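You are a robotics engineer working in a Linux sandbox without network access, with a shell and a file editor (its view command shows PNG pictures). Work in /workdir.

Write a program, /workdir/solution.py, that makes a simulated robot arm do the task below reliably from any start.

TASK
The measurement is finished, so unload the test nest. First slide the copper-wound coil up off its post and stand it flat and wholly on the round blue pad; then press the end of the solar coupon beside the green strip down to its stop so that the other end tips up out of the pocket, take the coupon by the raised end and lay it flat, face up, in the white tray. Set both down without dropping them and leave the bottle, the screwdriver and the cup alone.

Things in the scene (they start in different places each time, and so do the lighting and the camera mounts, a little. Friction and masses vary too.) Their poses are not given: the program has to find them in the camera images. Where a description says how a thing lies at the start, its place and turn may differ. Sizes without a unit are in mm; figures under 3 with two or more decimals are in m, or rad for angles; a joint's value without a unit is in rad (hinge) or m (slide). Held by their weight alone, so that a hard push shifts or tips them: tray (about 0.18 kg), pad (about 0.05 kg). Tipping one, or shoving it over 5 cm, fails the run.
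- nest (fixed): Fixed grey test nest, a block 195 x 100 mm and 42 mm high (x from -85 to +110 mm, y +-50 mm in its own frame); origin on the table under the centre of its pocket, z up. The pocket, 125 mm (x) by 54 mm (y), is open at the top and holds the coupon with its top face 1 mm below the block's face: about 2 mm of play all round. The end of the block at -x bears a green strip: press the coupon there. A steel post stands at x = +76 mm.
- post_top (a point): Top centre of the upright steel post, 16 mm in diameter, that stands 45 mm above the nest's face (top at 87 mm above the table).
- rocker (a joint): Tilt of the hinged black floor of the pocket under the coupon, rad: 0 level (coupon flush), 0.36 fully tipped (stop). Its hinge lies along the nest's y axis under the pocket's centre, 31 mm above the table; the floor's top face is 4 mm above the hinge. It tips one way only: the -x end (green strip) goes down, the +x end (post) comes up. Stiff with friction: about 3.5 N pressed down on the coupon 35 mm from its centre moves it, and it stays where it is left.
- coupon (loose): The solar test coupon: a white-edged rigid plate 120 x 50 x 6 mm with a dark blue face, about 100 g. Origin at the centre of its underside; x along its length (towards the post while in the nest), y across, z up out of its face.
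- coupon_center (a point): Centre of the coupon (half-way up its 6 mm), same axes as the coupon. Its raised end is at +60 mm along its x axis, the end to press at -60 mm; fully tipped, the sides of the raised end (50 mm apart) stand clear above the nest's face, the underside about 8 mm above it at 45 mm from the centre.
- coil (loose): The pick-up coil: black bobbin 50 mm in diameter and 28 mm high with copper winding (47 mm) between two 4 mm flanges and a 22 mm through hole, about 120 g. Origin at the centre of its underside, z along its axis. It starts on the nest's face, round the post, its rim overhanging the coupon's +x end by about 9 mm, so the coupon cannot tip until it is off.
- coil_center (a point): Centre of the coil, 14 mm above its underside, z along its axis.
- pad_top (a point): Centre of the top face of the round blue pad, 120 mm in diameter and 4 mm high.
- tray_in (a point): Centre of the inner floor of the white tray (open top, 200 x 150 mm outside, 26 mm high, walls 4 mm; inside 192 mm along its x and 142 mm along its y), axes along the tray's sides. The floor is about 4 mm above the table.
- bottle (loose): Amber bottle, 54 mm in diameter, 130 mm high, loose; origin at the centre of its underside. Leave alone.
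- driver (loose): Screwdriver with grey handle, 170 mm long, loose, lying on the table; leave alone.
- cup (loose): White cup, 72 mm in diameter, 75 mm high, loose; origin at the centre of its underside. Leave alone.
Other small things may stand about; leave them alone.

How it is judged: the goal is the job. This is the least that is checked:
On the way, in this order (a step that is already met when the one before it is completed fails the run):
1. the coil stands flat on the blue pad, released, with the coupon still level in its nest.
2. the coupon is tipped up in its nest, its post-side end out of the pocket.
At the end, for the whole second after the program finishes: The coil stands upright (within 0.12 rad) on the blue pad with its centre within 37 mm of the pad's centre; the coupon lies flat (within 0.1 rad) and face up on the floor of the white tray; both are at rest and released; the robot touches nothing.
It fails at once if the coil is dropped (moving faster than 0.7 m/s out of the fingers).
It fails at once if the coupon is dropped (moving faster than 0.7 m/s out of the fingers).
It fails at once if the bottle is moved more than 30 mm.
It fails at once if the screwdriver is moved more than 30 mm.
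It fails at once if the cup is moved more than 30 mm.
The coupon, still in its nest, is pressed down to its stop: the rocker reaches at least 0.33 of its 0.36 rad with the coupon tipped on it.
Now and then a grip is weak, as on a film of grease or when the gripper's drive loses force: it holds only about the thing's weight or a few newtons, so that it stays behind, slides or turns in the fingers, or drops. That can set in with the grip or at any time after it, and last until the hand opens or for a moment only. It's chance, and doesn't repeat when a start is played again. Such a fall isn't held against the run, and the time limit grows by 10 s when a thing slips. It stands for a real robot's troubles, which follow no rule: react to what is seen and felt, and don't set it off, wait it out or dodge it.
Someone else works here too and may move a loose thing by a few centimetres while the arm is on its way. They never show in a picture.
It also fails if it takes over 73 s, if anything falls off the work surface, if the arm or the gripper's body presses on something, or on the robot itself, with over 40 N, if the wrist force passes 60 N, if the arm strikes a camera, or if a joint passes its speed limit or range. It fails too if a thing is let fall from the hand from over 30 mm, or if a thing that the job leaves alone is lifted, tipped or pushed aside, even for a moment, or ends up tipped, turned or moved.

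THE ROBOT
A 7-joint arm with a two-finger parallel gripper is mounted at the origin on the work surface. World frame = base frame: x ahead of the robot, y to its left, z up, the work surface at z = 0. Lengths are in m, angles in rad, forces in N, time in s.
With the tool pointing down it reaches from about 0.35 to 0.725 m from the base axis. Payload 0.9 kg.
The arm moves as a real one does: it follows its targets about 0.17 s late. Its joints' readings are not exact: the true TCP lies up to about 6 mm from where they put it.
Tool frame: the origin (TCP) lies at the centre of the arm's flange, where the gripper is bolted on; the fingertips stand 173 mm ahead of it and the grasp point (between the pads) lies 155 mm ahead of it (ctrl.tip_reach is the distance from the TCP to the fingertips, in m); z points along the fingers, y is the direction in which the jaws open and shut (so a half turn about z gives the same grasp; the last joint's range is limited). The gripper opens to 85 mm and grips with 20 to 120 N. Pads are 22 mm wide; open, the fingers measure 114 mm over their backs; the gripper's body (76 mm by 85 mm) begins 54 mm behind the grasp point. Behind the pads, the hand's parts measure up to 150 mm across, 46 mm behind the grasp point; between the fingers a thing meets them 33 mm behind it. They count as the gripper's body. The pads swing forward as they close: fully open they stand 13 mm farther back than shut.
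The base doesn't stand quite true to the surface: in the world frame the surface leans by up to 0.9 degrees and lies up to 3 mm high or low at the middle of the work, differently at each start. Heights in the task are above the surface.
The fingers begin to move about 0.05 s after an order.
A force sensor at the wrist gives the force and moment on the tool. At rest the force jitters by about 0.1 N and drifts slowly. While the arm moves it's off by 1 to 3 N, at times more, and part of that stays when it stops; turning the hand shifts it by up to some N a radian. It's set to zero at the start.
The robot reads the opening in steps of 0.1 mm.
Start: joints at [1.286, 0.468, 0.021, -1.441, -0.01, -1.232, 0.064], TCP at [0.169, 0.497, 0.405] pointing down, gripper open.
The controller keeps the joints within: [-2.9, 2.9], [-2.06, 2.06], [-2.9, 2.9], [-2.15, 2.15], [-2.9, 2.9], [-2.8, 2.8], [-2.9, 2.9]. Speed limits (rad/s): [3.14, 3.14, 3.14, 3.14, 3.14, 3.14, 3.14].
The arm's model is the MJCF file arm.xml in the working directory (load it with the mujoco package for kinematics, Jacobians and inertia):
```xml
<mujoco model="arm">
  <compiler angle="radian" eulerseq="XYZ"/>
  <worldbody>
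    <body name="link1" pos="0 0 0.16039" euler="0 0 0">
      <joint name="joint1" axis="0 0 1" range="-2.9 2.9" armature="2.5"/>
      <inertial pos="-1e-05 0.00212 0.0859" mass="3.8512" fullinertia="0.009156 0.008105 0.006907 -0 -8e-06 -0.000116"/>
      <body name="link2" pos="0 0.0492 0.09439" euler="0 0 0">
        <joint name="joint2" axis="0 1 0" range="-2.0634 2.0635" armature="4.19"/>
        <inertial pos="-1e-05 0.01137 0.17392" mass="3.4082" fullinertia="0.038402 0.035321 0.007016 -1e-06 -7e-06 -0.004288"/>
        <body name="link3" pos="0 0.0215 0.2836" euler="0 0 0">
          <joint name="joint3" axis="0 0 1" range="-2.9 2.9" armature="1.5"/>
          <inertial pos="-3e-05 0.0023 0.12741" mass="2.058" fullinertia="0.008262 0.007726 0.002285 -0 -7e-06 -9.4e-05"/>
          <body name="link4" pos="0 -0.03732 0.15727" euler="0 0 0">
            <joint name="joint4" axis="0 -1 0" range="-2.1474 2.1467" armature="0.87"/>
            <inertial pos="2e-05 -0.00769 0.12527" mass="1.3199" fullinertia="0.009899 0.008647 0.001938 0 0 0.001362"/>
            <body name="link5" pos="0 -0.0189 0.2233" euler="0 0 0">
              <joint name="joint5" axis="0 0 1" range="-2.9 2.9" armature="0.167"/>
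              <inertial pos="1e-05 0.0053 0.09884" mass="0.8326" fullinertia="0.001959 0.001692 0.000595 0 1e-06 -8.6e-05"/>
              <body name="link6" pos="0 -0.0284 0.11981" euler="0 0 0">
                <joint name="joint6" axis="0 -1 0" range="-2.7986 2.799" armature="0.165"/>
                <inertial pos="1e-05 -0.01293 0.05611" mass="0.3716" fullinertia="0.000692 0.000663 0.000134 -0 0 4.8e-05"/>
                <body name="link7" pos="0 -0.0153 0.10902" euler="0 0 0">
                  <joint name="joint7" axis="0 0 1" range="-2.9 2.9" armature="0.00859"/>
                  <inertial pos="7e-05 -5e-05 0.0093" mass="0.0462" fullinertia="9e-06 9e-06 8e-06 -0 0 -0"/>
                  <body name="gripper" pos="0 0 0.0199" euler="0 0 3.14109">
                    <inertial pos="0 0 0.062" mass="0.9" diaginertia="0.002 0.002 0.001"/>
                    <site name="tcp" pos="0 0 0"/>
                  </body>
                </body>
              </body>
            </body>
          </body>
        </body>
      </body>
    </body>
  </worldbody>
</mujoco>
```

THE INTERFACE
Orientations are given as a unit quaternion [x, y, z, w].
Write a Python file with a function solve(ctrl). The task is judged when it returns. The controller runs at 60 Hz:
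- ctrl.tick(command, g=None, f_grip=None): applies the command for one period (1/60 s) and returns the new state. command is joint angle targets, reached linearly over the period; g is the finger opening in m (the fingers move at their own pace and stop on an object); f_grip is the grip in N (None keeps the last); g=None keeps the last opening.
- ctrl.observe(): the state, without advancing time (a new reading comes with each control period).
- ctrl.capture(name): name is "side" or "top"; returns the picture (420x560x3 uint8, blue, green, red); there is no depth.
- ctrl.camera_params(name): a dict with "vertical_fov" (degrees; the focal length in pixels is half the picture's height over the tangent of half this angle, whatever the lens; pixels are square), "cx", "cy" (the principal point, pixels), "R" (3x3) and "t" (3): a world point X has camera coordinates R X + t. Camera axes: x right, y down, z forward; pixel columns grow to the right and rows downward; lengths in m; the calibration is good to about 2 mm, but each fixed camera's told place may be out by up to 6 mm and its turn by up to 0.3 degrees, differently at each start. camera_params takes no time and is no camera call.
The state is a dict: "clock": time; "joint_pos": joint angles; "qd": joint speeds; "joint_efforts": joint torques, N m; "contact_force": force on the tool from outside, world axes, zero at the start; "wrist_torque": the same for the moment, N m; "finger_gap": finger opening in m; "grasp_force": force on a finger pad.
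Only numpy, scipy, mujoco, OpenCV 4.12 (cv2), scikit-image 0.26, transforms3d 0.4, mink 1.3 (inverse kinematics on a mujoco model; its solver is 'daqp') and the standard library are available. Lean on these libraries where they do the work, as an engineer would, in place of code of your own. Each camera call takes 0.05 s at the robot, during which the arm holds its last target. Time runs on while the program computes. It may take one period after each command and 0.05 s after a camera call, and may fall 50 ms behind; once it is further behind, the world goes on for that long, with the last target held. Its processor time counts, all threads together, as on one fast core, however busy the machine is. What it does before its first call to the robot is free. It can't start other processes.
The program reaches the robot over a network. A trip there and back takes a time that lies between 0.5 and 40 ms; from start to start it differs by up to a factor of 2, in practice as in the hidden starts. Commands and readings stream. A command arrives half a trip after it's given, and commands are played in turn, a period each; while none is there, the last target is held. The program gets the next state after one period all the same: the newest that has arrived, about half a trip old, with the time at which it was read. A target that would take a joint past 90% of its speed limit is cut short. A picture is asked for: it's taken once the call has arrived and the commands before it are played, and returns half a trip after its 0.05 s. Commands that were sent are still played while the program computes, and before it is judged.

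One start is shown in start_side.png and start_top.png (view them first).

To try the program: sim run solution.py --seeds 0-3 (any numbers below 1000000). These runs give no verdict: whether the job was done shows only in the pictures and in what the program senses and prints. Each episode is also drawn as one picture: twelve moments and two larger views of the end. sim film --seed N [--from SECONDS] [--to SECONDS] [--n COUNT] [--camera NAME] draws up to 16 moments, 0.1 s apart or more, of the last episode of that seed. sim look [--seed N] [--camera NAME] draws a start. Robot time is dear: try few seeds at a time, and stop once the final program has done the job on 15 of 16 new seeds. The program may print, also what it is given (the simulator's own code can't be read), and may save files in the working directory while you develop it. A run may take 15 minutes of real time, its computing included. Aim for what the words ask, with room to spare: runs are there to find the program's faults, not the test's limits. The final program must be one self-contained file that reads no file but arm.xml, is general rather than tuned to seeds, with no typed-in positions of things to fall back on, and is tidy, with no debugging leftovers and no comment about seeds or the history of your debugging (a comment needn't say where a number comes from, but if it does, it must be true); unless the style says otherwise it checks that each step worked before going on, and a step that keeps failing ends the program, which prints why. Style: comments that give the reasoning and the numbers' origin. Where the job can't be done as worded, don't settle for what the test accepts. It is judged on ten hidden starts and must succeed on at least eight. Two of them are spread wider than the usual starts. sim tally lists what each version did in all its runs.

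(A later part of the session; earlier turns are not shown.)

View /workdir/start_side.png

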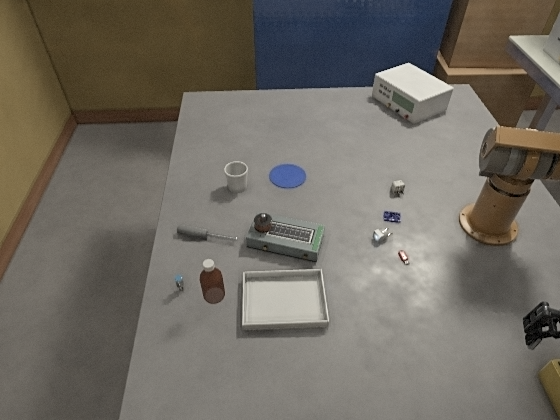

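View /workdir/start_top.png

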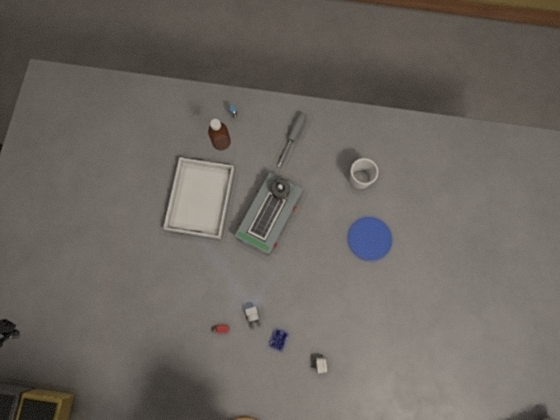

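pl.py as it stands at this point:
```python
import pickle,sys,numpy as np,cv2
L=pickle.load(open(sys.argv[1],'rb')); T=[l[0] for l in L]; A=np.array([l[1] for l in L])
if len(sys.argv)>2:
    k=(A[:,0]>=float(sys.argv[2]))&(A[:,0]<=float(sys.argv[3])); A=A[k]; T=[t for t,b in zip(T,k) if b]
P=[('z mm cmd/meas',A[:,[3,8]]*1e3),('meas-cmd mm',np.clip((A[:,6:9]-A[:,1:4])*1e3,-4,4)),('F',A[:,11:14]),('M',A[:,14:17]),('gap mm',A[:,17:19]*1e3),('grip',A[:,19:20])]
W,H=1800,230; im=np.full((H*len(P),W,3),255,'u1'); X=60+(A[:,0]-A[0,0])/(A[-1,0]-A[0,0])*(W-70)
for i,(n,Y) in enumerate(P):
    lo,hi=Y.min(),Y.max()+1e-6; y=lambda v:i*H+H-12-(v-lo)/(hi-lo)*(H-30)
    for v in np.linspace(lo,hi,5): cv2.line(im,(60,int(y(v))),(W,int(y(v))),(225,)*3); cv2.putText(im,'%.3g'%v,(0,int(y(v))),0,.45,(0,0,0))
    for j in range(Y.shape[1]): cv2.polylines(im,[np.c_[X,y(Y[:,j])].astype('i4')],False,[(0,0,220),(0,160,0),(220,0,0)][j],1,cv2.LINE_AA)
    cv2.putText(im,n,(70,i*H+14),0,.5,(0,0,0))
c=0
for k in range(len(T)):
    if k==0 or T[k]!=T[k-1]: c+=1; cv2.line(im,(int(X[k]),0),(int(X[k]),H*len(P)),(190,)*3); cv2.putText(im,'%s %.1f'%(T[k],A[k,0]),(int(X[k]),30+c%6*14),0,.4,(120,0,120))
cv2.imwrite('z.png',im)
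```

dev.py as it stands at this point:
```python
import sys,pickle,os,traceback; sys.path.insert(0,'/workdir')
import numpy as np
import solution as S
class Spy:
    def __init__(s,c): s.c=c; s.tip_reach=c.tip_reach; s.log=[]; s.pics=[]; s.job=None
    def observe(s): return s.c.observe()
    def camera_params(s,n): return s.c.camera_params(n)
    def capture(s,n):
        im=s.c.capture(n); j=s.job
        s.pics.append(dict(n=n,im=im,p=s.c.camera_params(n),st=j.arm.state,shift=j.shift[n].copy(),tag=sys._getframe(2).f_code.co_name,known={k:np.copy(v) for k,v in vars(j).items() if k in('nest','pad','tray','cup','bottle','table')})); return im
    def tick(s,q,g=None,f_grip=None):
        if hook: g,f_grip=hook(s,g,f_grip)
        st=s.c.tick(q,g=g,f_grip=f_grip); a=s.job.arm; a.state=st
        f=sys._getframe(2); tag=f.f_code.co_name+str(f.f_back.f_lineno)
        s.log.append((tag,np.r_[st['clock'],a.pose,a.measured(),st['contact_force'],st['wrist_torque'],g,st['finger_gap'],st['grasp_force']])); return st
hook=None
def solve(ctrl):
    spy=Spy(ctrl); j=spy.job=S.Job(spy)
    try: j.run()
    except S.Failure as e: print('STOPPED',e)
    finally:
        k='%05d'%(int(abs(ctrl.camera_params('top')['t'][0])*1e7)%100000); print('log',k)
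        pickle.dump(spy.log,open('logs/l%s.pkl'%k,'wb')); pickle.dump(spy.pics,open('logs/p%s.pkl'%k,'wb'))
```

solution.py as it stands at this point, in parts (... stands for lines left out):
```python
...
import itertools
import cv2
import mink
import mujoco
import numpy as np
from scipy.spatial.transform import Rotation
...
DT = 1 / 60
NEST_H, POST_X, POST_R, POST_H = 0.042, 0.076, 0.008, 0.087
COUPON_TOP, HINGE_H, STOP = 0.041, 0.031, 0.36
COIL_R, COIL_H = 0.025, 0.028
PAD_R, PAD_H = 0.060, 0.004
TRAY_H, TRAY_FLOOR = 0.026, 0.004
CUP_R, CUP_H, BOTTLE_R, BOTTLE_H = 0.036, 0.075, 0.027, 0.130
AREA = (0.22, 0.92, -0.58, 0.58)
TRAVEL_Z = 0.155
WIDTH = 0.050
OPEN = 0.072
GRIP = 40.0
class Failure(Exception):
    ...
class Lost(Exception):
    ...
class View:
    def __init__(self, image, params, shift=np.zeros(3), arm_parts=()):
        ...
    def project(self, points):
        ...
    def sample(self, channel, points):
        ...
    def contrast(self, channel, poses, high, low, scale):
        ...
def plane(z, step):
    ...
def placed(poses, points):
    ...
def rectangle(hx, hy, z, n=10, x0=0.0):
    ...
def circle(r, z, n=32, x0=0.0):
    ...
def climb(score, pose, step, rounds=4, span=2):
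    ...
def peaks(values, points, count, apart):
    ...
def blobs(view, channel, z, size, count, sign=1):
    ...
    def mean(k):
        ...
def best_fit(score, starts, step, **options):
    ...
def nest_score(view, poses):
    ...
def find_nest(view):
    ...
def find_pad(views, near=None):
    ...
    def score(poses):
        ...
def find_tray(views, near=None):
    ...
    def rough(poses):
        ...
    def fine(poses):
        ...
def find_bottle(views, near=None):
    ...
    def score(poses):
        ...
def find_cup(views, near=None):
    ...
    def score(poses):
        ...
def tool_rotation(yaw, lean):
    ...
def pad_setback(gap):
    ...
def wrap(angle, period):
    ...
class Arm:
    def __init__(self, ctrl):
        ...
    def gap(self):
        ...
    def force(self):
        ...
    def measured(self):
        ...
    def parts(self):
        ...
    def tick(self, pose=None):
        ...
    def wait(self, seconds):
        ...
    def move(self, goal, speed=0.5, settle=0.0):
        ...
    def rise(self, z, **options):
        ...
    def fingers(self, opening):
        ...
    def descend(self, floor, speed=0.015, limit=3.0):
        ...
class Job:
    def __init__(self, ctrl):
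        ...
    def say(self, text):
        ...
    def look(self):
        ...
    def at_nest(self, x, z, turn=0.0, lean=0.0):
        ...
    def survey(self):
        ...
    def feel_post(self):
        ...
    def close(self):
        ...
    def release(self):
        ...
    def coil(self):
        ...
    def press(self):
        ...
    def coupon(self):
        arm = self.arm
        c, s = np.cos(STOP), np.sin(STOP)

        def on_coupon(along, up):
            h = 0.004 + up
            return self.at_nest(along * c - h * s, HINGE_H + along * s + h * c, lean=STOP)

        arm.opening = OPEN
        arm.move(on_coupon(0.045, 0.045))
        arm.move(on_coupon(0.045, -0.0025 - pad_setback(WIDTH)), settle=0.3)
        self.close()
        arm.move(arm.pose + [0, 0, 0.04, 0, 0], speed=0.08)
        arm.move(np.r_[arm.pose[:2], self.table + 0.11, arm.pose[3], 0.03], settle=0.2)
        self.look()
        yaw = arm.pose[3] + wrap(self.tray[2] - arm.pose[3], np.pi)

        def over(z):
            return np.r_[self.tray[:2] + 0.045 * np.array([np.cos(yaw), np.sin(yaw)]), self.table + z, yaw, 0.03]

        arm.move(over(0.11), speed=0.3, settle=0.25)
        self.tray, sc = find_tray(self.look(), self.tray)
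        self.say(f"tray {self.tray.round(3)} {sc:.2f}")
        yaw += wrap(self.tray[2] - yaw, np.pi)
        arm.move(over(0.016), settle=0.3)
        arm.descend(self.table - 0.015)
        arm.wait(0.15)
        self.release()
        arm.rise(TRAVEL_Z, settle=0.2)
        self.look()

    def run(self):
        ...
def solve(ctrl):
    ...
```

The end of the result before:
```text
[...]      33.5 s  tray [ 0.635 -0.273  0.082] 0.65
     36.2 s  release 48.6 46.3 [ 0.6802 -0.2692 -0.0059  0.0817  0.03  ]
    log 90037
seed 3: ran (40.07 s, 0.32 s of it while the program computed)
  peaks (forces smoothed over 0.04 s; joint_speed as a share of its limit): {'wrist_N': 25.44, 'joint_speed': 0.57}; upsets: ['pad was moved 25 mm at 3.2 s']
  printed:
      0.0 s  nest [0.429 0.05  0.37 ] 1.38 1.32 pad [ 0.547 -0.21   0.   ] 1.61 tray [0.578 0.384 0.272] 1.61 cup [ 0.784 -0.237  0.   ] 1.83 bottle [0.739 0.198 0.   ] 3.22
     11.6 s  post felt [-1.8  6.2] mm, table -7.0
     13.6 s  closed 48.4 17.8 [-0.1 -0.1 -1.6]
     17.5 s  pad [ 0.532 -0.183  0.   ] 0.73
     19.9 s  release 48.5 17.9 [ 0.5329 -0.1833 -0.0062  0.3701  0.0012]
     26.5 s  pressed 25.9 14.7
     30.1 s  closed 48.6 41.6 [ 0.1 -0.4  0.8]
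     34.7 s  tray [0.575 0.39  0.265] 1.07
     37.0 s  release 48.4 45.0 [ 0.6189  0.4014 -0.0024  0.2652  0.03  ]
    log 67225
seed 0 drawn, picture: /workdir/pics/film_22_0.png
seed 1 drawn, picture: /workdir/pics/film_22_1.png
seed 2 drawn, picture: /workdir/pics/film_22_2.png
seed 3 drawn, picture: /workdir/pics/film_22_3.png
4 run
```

View /workdir/pics/film_22_0.png

```bash
cd /workdir; python pl.py logs/l60492.pkl 11 38; cp z.png z1.png; python pl.py logs/l67225.pkl 11 38; cat > pp.py <<'E'
import sys,pickle,cv2,numpy as np
rows=[]
for k in sys.argv[1:]:
    P=pickle.load(open('logs/p%s.pkl'%k,'rb'))
    for n in('top','side'):
        r=[]
        for p in P:
            if p['n']==n:
                im=p['im'][60:400,90:470].copy(); cv2.putText(im,'%s %.1f'%(p['tag'],p['st']['clock']),(3,14),0,.5,(0,255,255)); r.append(im)
        r=r[1:]; r+= [r[0]*0]*(-len(r)%6); rows+=[np.hstack(r[i:i+6]) for i in range(0,len(r),6)]
cv2.imwrite('z2.png',np.vstack(rows))
E
python pp.py 60492 90037
```

View /workdir/z1.png

View /workdir/z2.png

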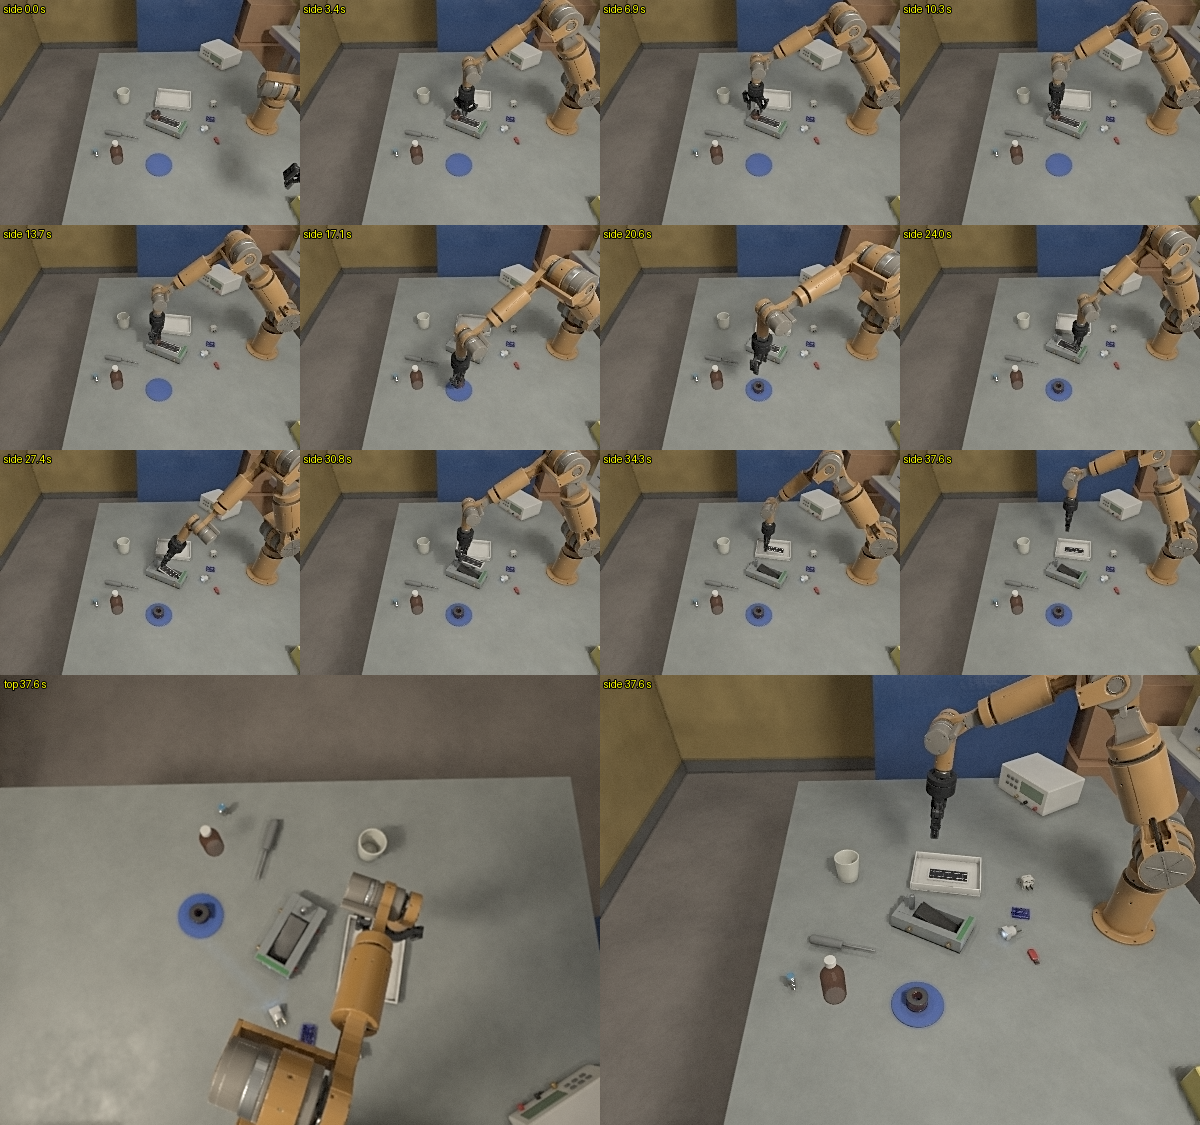

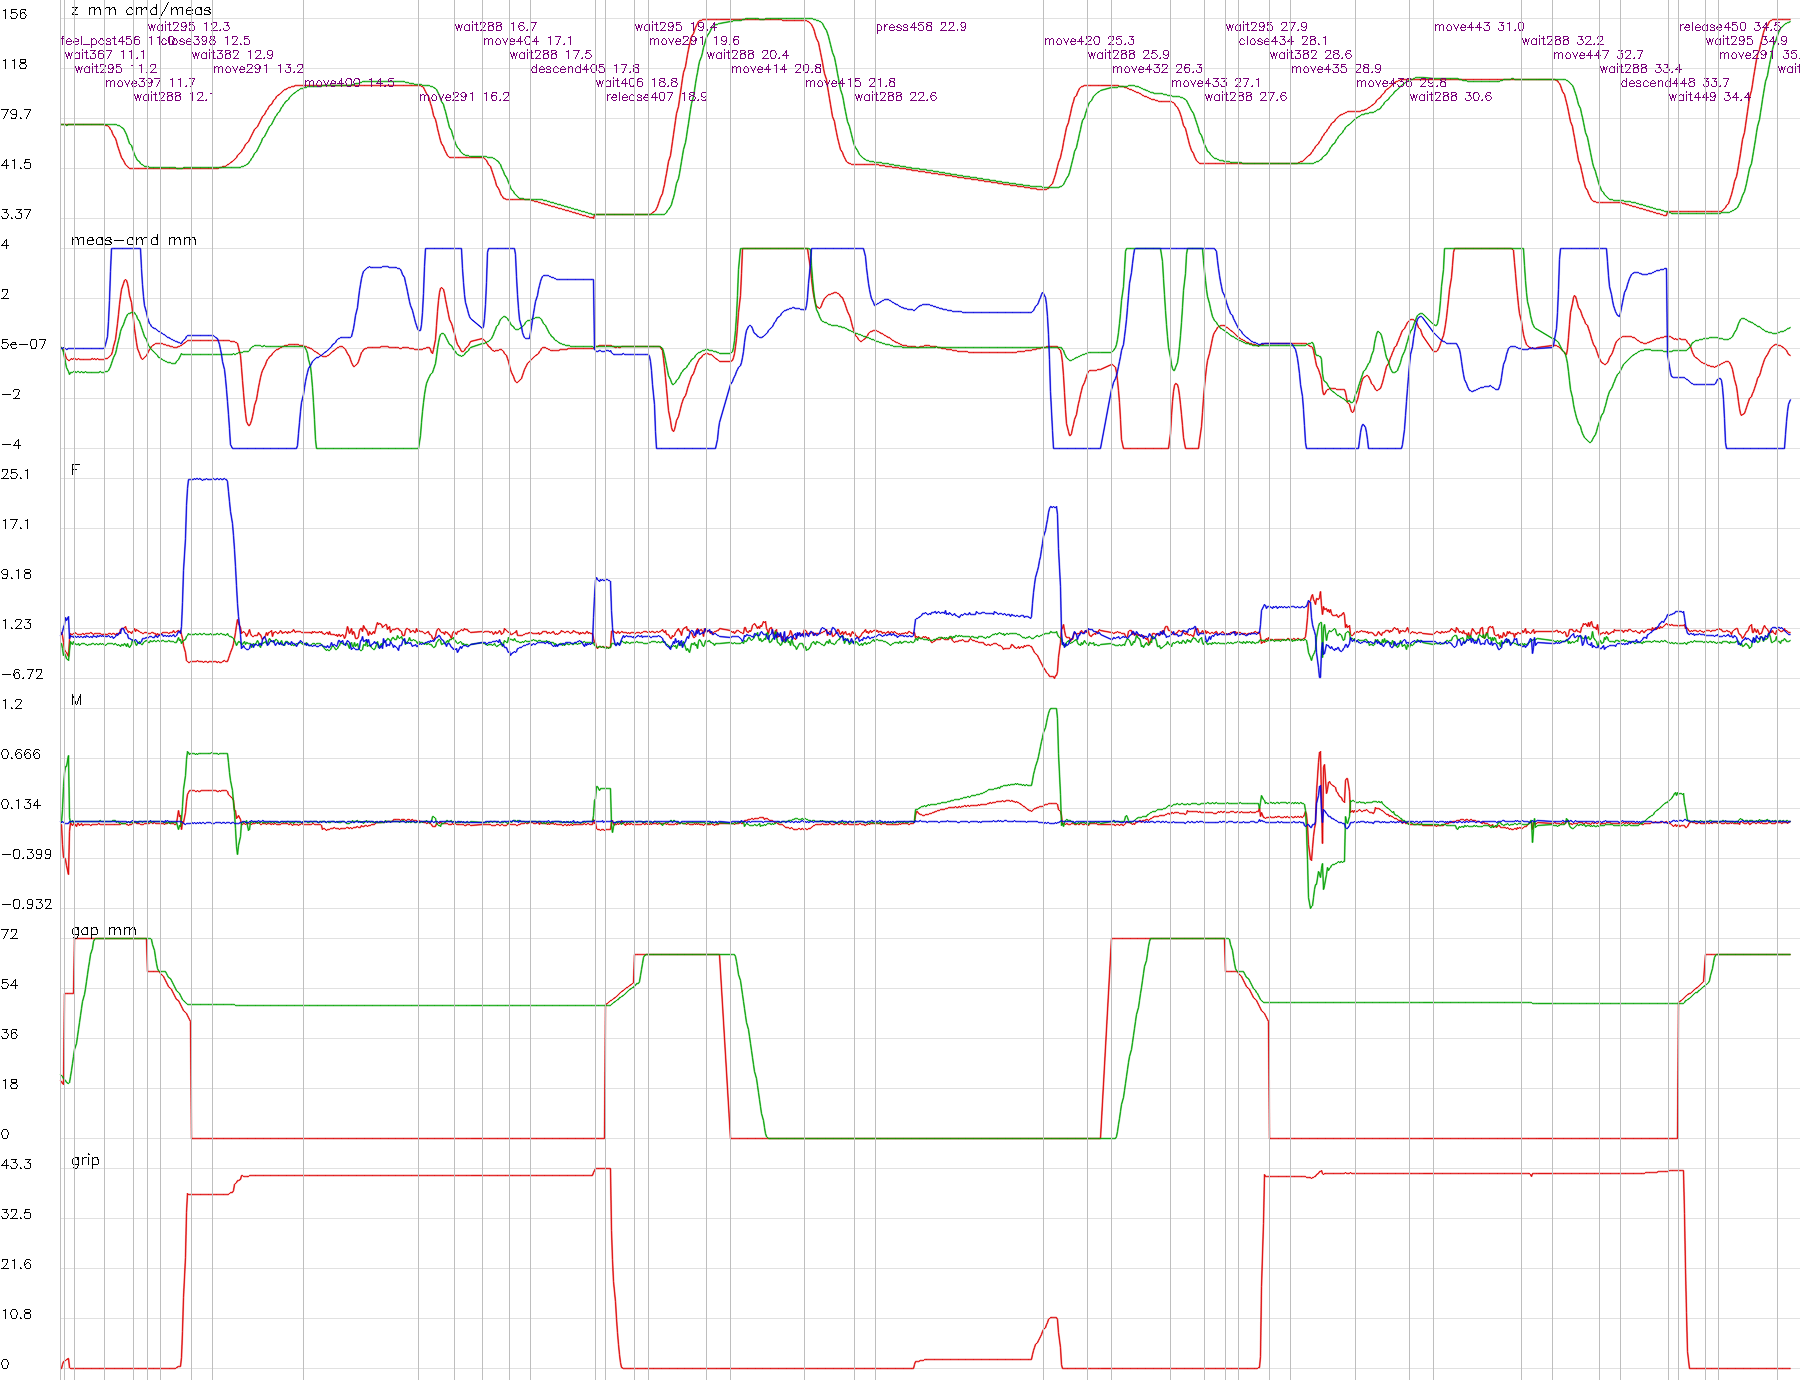

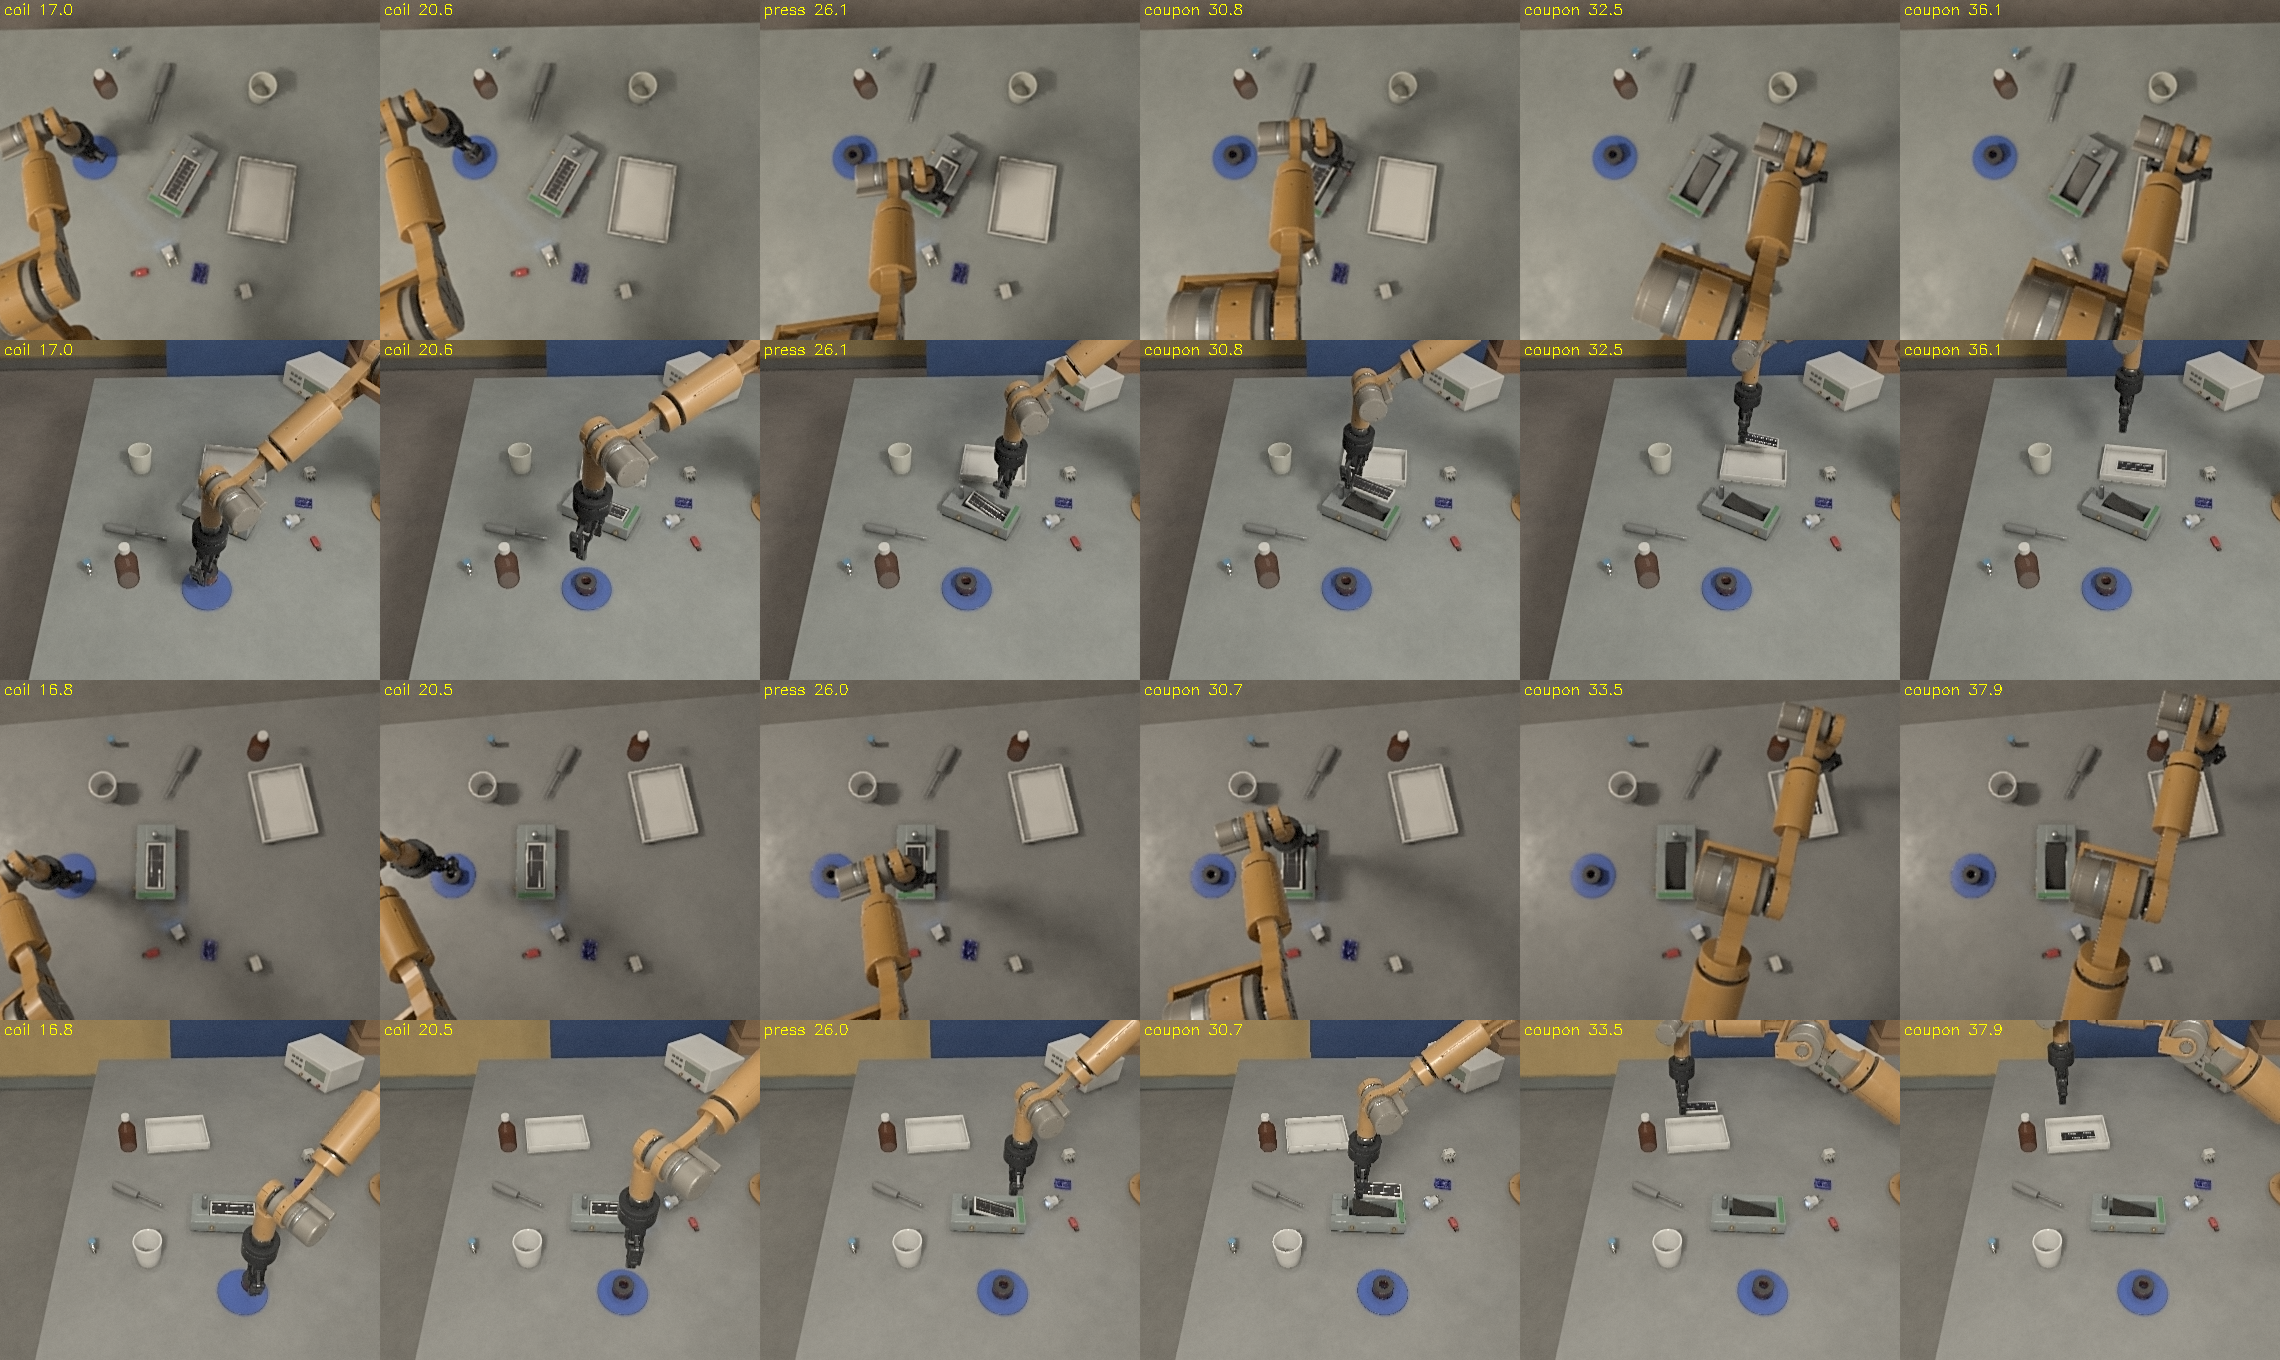

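View /workdir/z.png

```bash
cd /workdir; python - <<'E'
s=open('solution.py').read()
s=s.replace('''        arm.move(arm.pose + [0, 0, 0.04, 0, 0], speed=0.08)''','''        arm.move(on_coupon(0.051, 0.002))
        arm.move(arm.pose + [0, 0, 0.035, 0, 0], speed=0.08)''')
open('solution.py','w').write(s)
E
sim run dev.py --seeds 4-11 | grep -v 'nest \[\|drawn'
```

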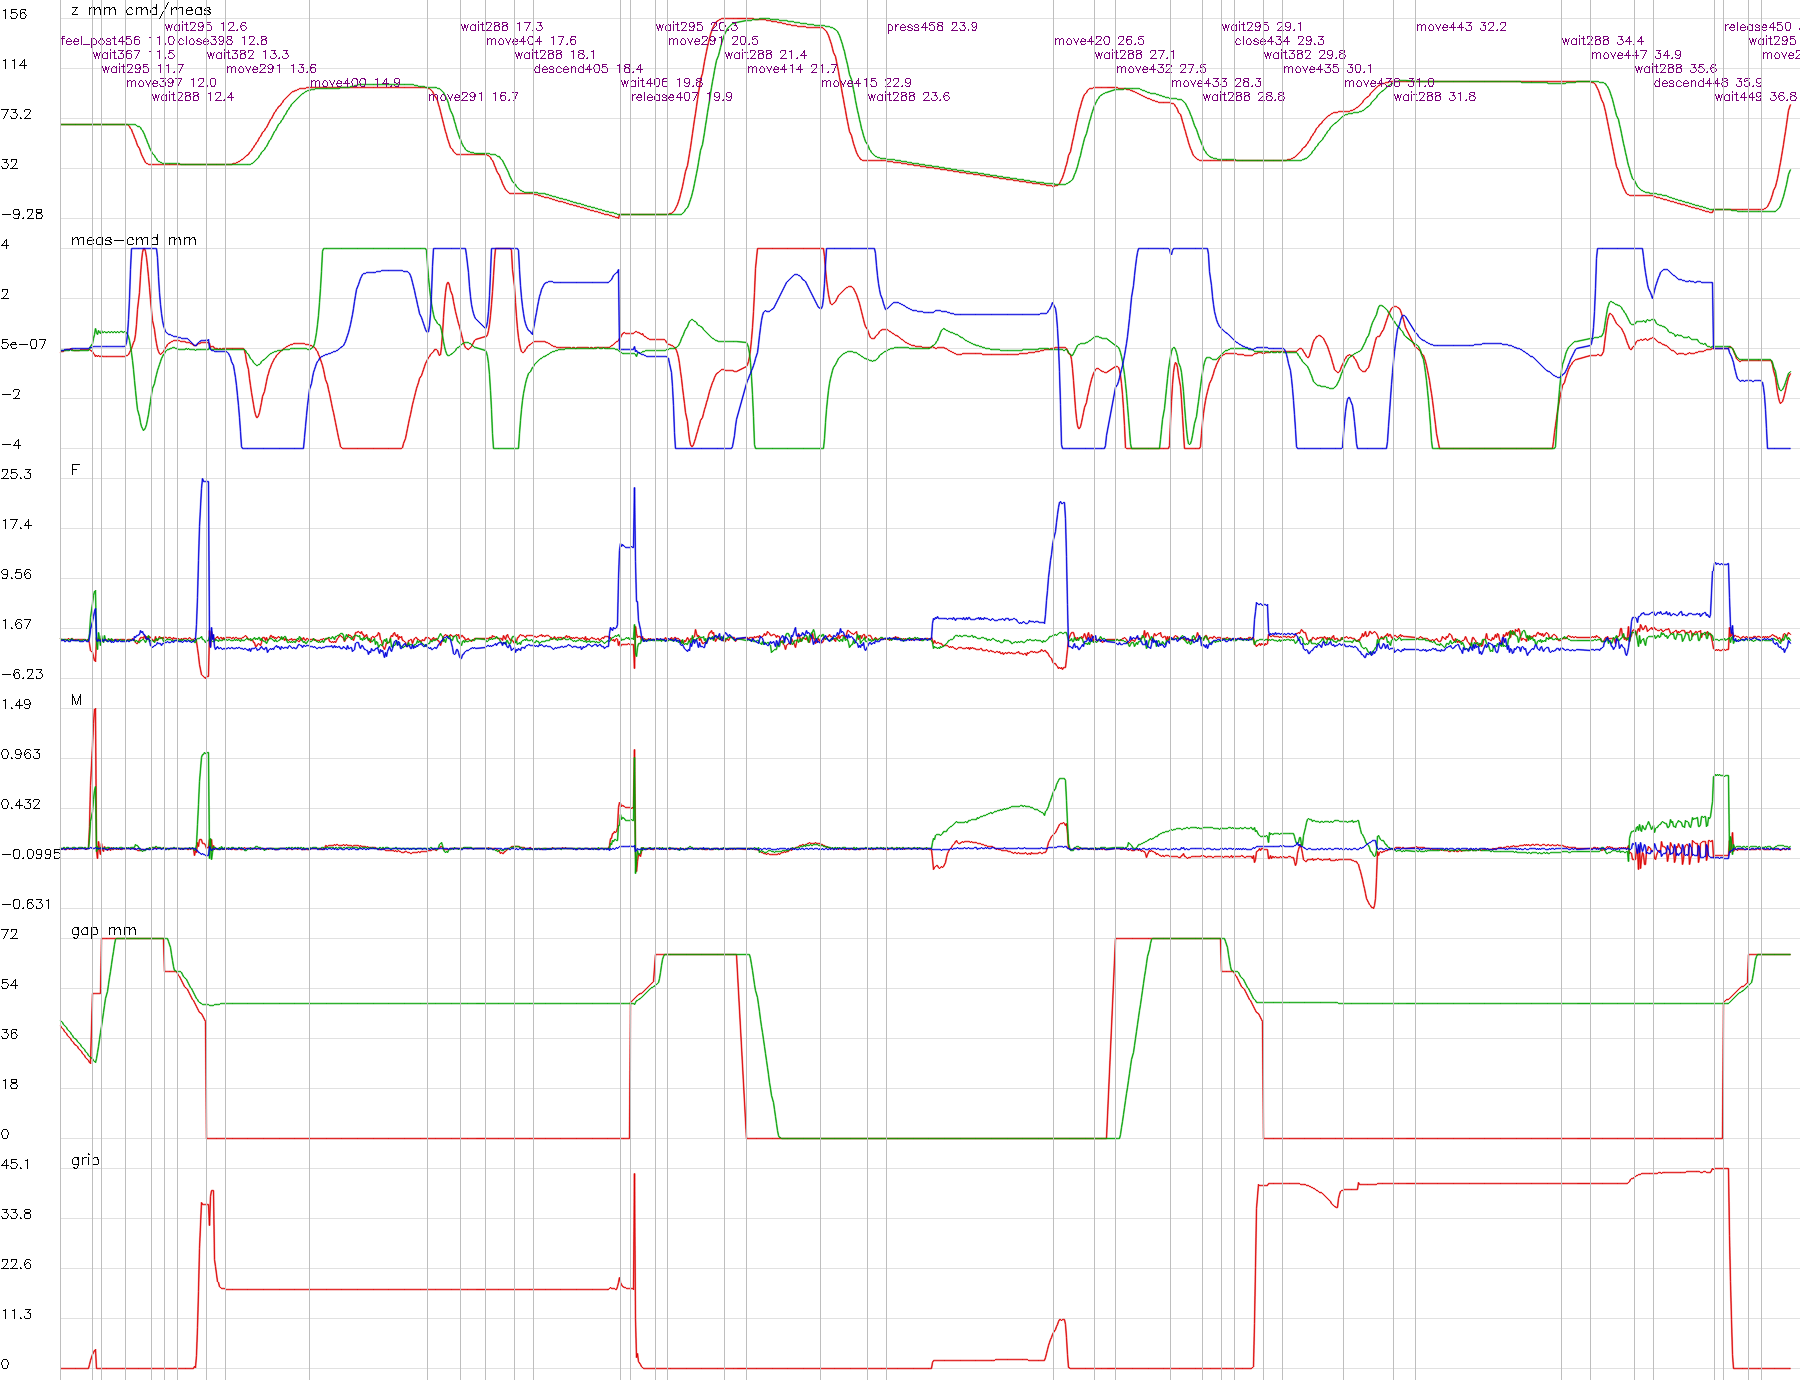

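```text
seed 4: ran (38.56 s, 0.33 s of it while the program computed)
  peaks (forces smoothed over 0.04 s; joint_speed as a share of its limit): {'wrist_N': 23.43, 'joint_speed': 0.57}
  printed:
     11.0 s  post felt [3.  3.9] mm, table 0.3
     13.0 s  closed 47.8 37.1 [-5.   2.3 23. ]
     17.1 s  pad [ 0.485 -0.271  0.   ] 0.61
     19.1 s  release 47.5 42.3 [ 0.4849 -0.2707  0.0065 -0.081   0.    ]
     25.6 s  pressed 27.7 14.5
     29.2 s  closed 48.6 41.3 [-1.   0.2  4.8]
     32.9 s  tray [ 0.435  0.245 -0.062] 0.97
     35.5 s  release 48.6 49.4 [ 0.48    0.2419  0.0013 -0.0614  0.0301]
    log 06072
seed 5: ran (40.71 s, 0.32 s of it while the program computed)
  peaks (forces smoothed over 0.04 s; joint_speed as a share of its limit): {'wrist_N': 20.76, 'joint_speed': 0.57}
  printed:
     11.9 s  post felt [1.3 3.1] mm, table -4.4
     13.9 s  closed 48.5 12.3 [ 0.8 -0.5  0.2]
     18.1 s  pad [0.518 0.321 0.   ] 1.06
     19.8 s  release 47.4 41.8 [0.5179 0.3211 0.0065 0.013  0.0008]
     26.5 s  pressed 27.1 14.8
     30.1 s  closed 48.6 41.5 [-2.2  0.5  4.1]
     34.8 s  tray [ 0.45  -0.324  0.2  ] 0.63
     37.6 s  release 48.6 48.0 [ 0.494  -0.3149 -0.0066  0.1997  0.0299]
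    log 22755
seed 6: ran (40.41 s, 0.32 s of it while the program computed)
  peaks (forces smoothed over 0.04 s; joint_speed as a share of its limit): {'wrist_N': 21.36, 'joint_speed': 0.57}
  printed:
     11.2 s  post felt [1.  3.5] mm, table 0.3
     13.1 s  closed 47.7 39.0 [-2.2 -0.6 12.7]
     17.3 s  pad [0.569 0.4   0.   ] 1.15
     19.5 s  release 47.8 31.8 [ 5.688e-01  3.996e-01  3.800e-03 -2.772e-01  4.000e-04]
     26.0 s  pressed 28.0 14.5
     29.5 s  closed 48.6 41.3 [-0.9 -1.   4.4]
     34.8 s  tray [ 0.377 -0.37   0.175] 0.77
     37.3 s  release 48.6 49.0 [ 0.4208 -0.3627  0.0014  0.1741  0.0299]
    log 68495
seed 7: ran (39.13 s, 0.31 s of it while the program computed)
  peaks (forces smoothed over 0.04 s; joint_speed as a share of its limit): {'wrist_N': 26.62, 'joint_speed': 0.57}
  printed:
     11.6 s  post felt [0.7 2.5] mm, table -2.6
     13.6 s  closed 48.1 39.4 [-5.3  0.9 26.2]
     16.7 s  pad [ 0.562 -0.182  0.   ] 0.63
     18.9 s  release 47.8 44.6 [ 5.624e-01 -1.818e-01  0.000e+00 -4.270e-02  1.000e-04]
     25.3 s  pressed 26.6 14.8
     28.9 s  closed 48.6 41.5 [-1.2 -0.2  4.8]
     33.9 s  tray [0.501 0.373 0.047] 1.18
     36.0 s  release 48.6 47.0 [0.5465 0.3747 0.0033 0.0475 0.0303]
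    log 70610
seed 8: ran (39.72 s, 0.28 s of it while the program computed)
  peaks (forces smoothed over 0.04 s; joint_speed as a share of its limit): {'wrist_N': 24.63, 'joint_speed': 0.57}; upsets: ['pad was moved 16 mm at 16.0 s']
  printed:
     11.1 s  post felt [-3.1  4.6] mm, table -2.5
     13.0 s  closed 47.7 39.2 [-5.2 -1.1 24.1]
     17.8 s  pad [ 0.509 -0.21   0.   ] 0.58
     19.9 s  release 47.5 44.6 [ 5.092e-01 -2.105e-01  1.800e-03  6.989e-01 -1.000e-04]
     26.5 s  pressed 27.5 14.3
     30.1 s  closed 48.6 41.3 [-2.  -0.4  4.2]
     34.0 s  tray [ 0.489  0.389 -0.052] 1.06
     36.6 s  release 48.6 46.4 [ 0.5339  0.3869 -0.0032 -0.0518  0.0301]
    log 89055
seed 9: ran (39.08 s, 0.28 s of it while the program computed)
  peaks (forces smoothed over 0.04 s; joint_speed as a share of its limit): {'wrist_N': 20.91, 'joint_speed': 0.57}; upsets: ['pad was moved 22 mm at 15.3 s']
  printed:
     11.3 s  post felt [-6.5 -0.8] mm, table -4.1
     13.3 s  closed 47.8 38.0 [-4.1 -0.1 20.3]
     16.7 s  pad [0.485 0.244 0.   ] 0.86
     18.8 s  release 47.5 43.7 [0.4846 0.244  0.0007 0.5411 0.    ]
     25.2 s  pressed 28.0 14.9
     28.8 s  closed 48.6 41.5 [-2.1 -0.6  3.4]
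     33.6 s  tray [ 0.464 -0.349  0.187] 0.71
     36.0 s  release 48.6 47.6 [ 0.5081 -0.3411 -0.0006  0.1865  0.0299]
    log 41038
seed 10: ran (40.05 s, 0.29 s of it while the program computed)
  peaks (forces smoothed over 0.04 s; joint_speed as a share of its limit): {'wrist_N': 19.3, 'joint_speed': 0.57}
  printed:
     11.7 s  post felt [-0.2  4. ] mm, table -3.1
     13.7 s  closed 47.5 39.6 [-1.1  0.8 10.2]
     18.2 s  pad [ 0.512 -0.3    0.   ] 0.52
     19.9 s  release 47.4 42.0 [ 5.117e-01 -3.002e-01  7.000e-03 -3.405e-01  2.000e-04]
     26.6 s  pressed 28.1 14.3
     30.1 s  closed 48.6 41.4 [-2.2  2.   3.3]
     34.7 s  tray [0.442 0.297 0.274] 1.02
     37.0 s  release 48.6 48.4 [0.4855 0.3099 0.0023 0.2751 0.03  ]
    log 85952
seed 11: ran (41.02 s, 0.32 s of it while the program computed)
  peaks (forces smoothed over 0.04 s; joint_speed as a share of its limit): {'wrist_N': 21.25, 'joint_speed': 0.57}
  printed:
     11.2 s  post felt [6.2 2.7] mm, table -7.0
     13.2 s  closed 48.1 37.7 [-4.2  1.1 20.5]
     18.4 s  pad [ 0.427 -0.4    0.   ] 0.83
     20.4 s  release 47.8 42.5 [ 4.270e-01 -3.998e-01 -9.000e-04 -7.550e-02 -1.000e-04]
     27.7 s  pressed 26.6 14.7
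     31.3 s  closed 48.6 41.5 [-1.4  1.1  4.4]
     35.3 s  tray [0.65  0.272 0.175] 1.04
     37.9 s  release 48.6 45.8 [ 0.694   0.2797 -0.0068  0.1746  0.0301]
    log 12683
8 run
```

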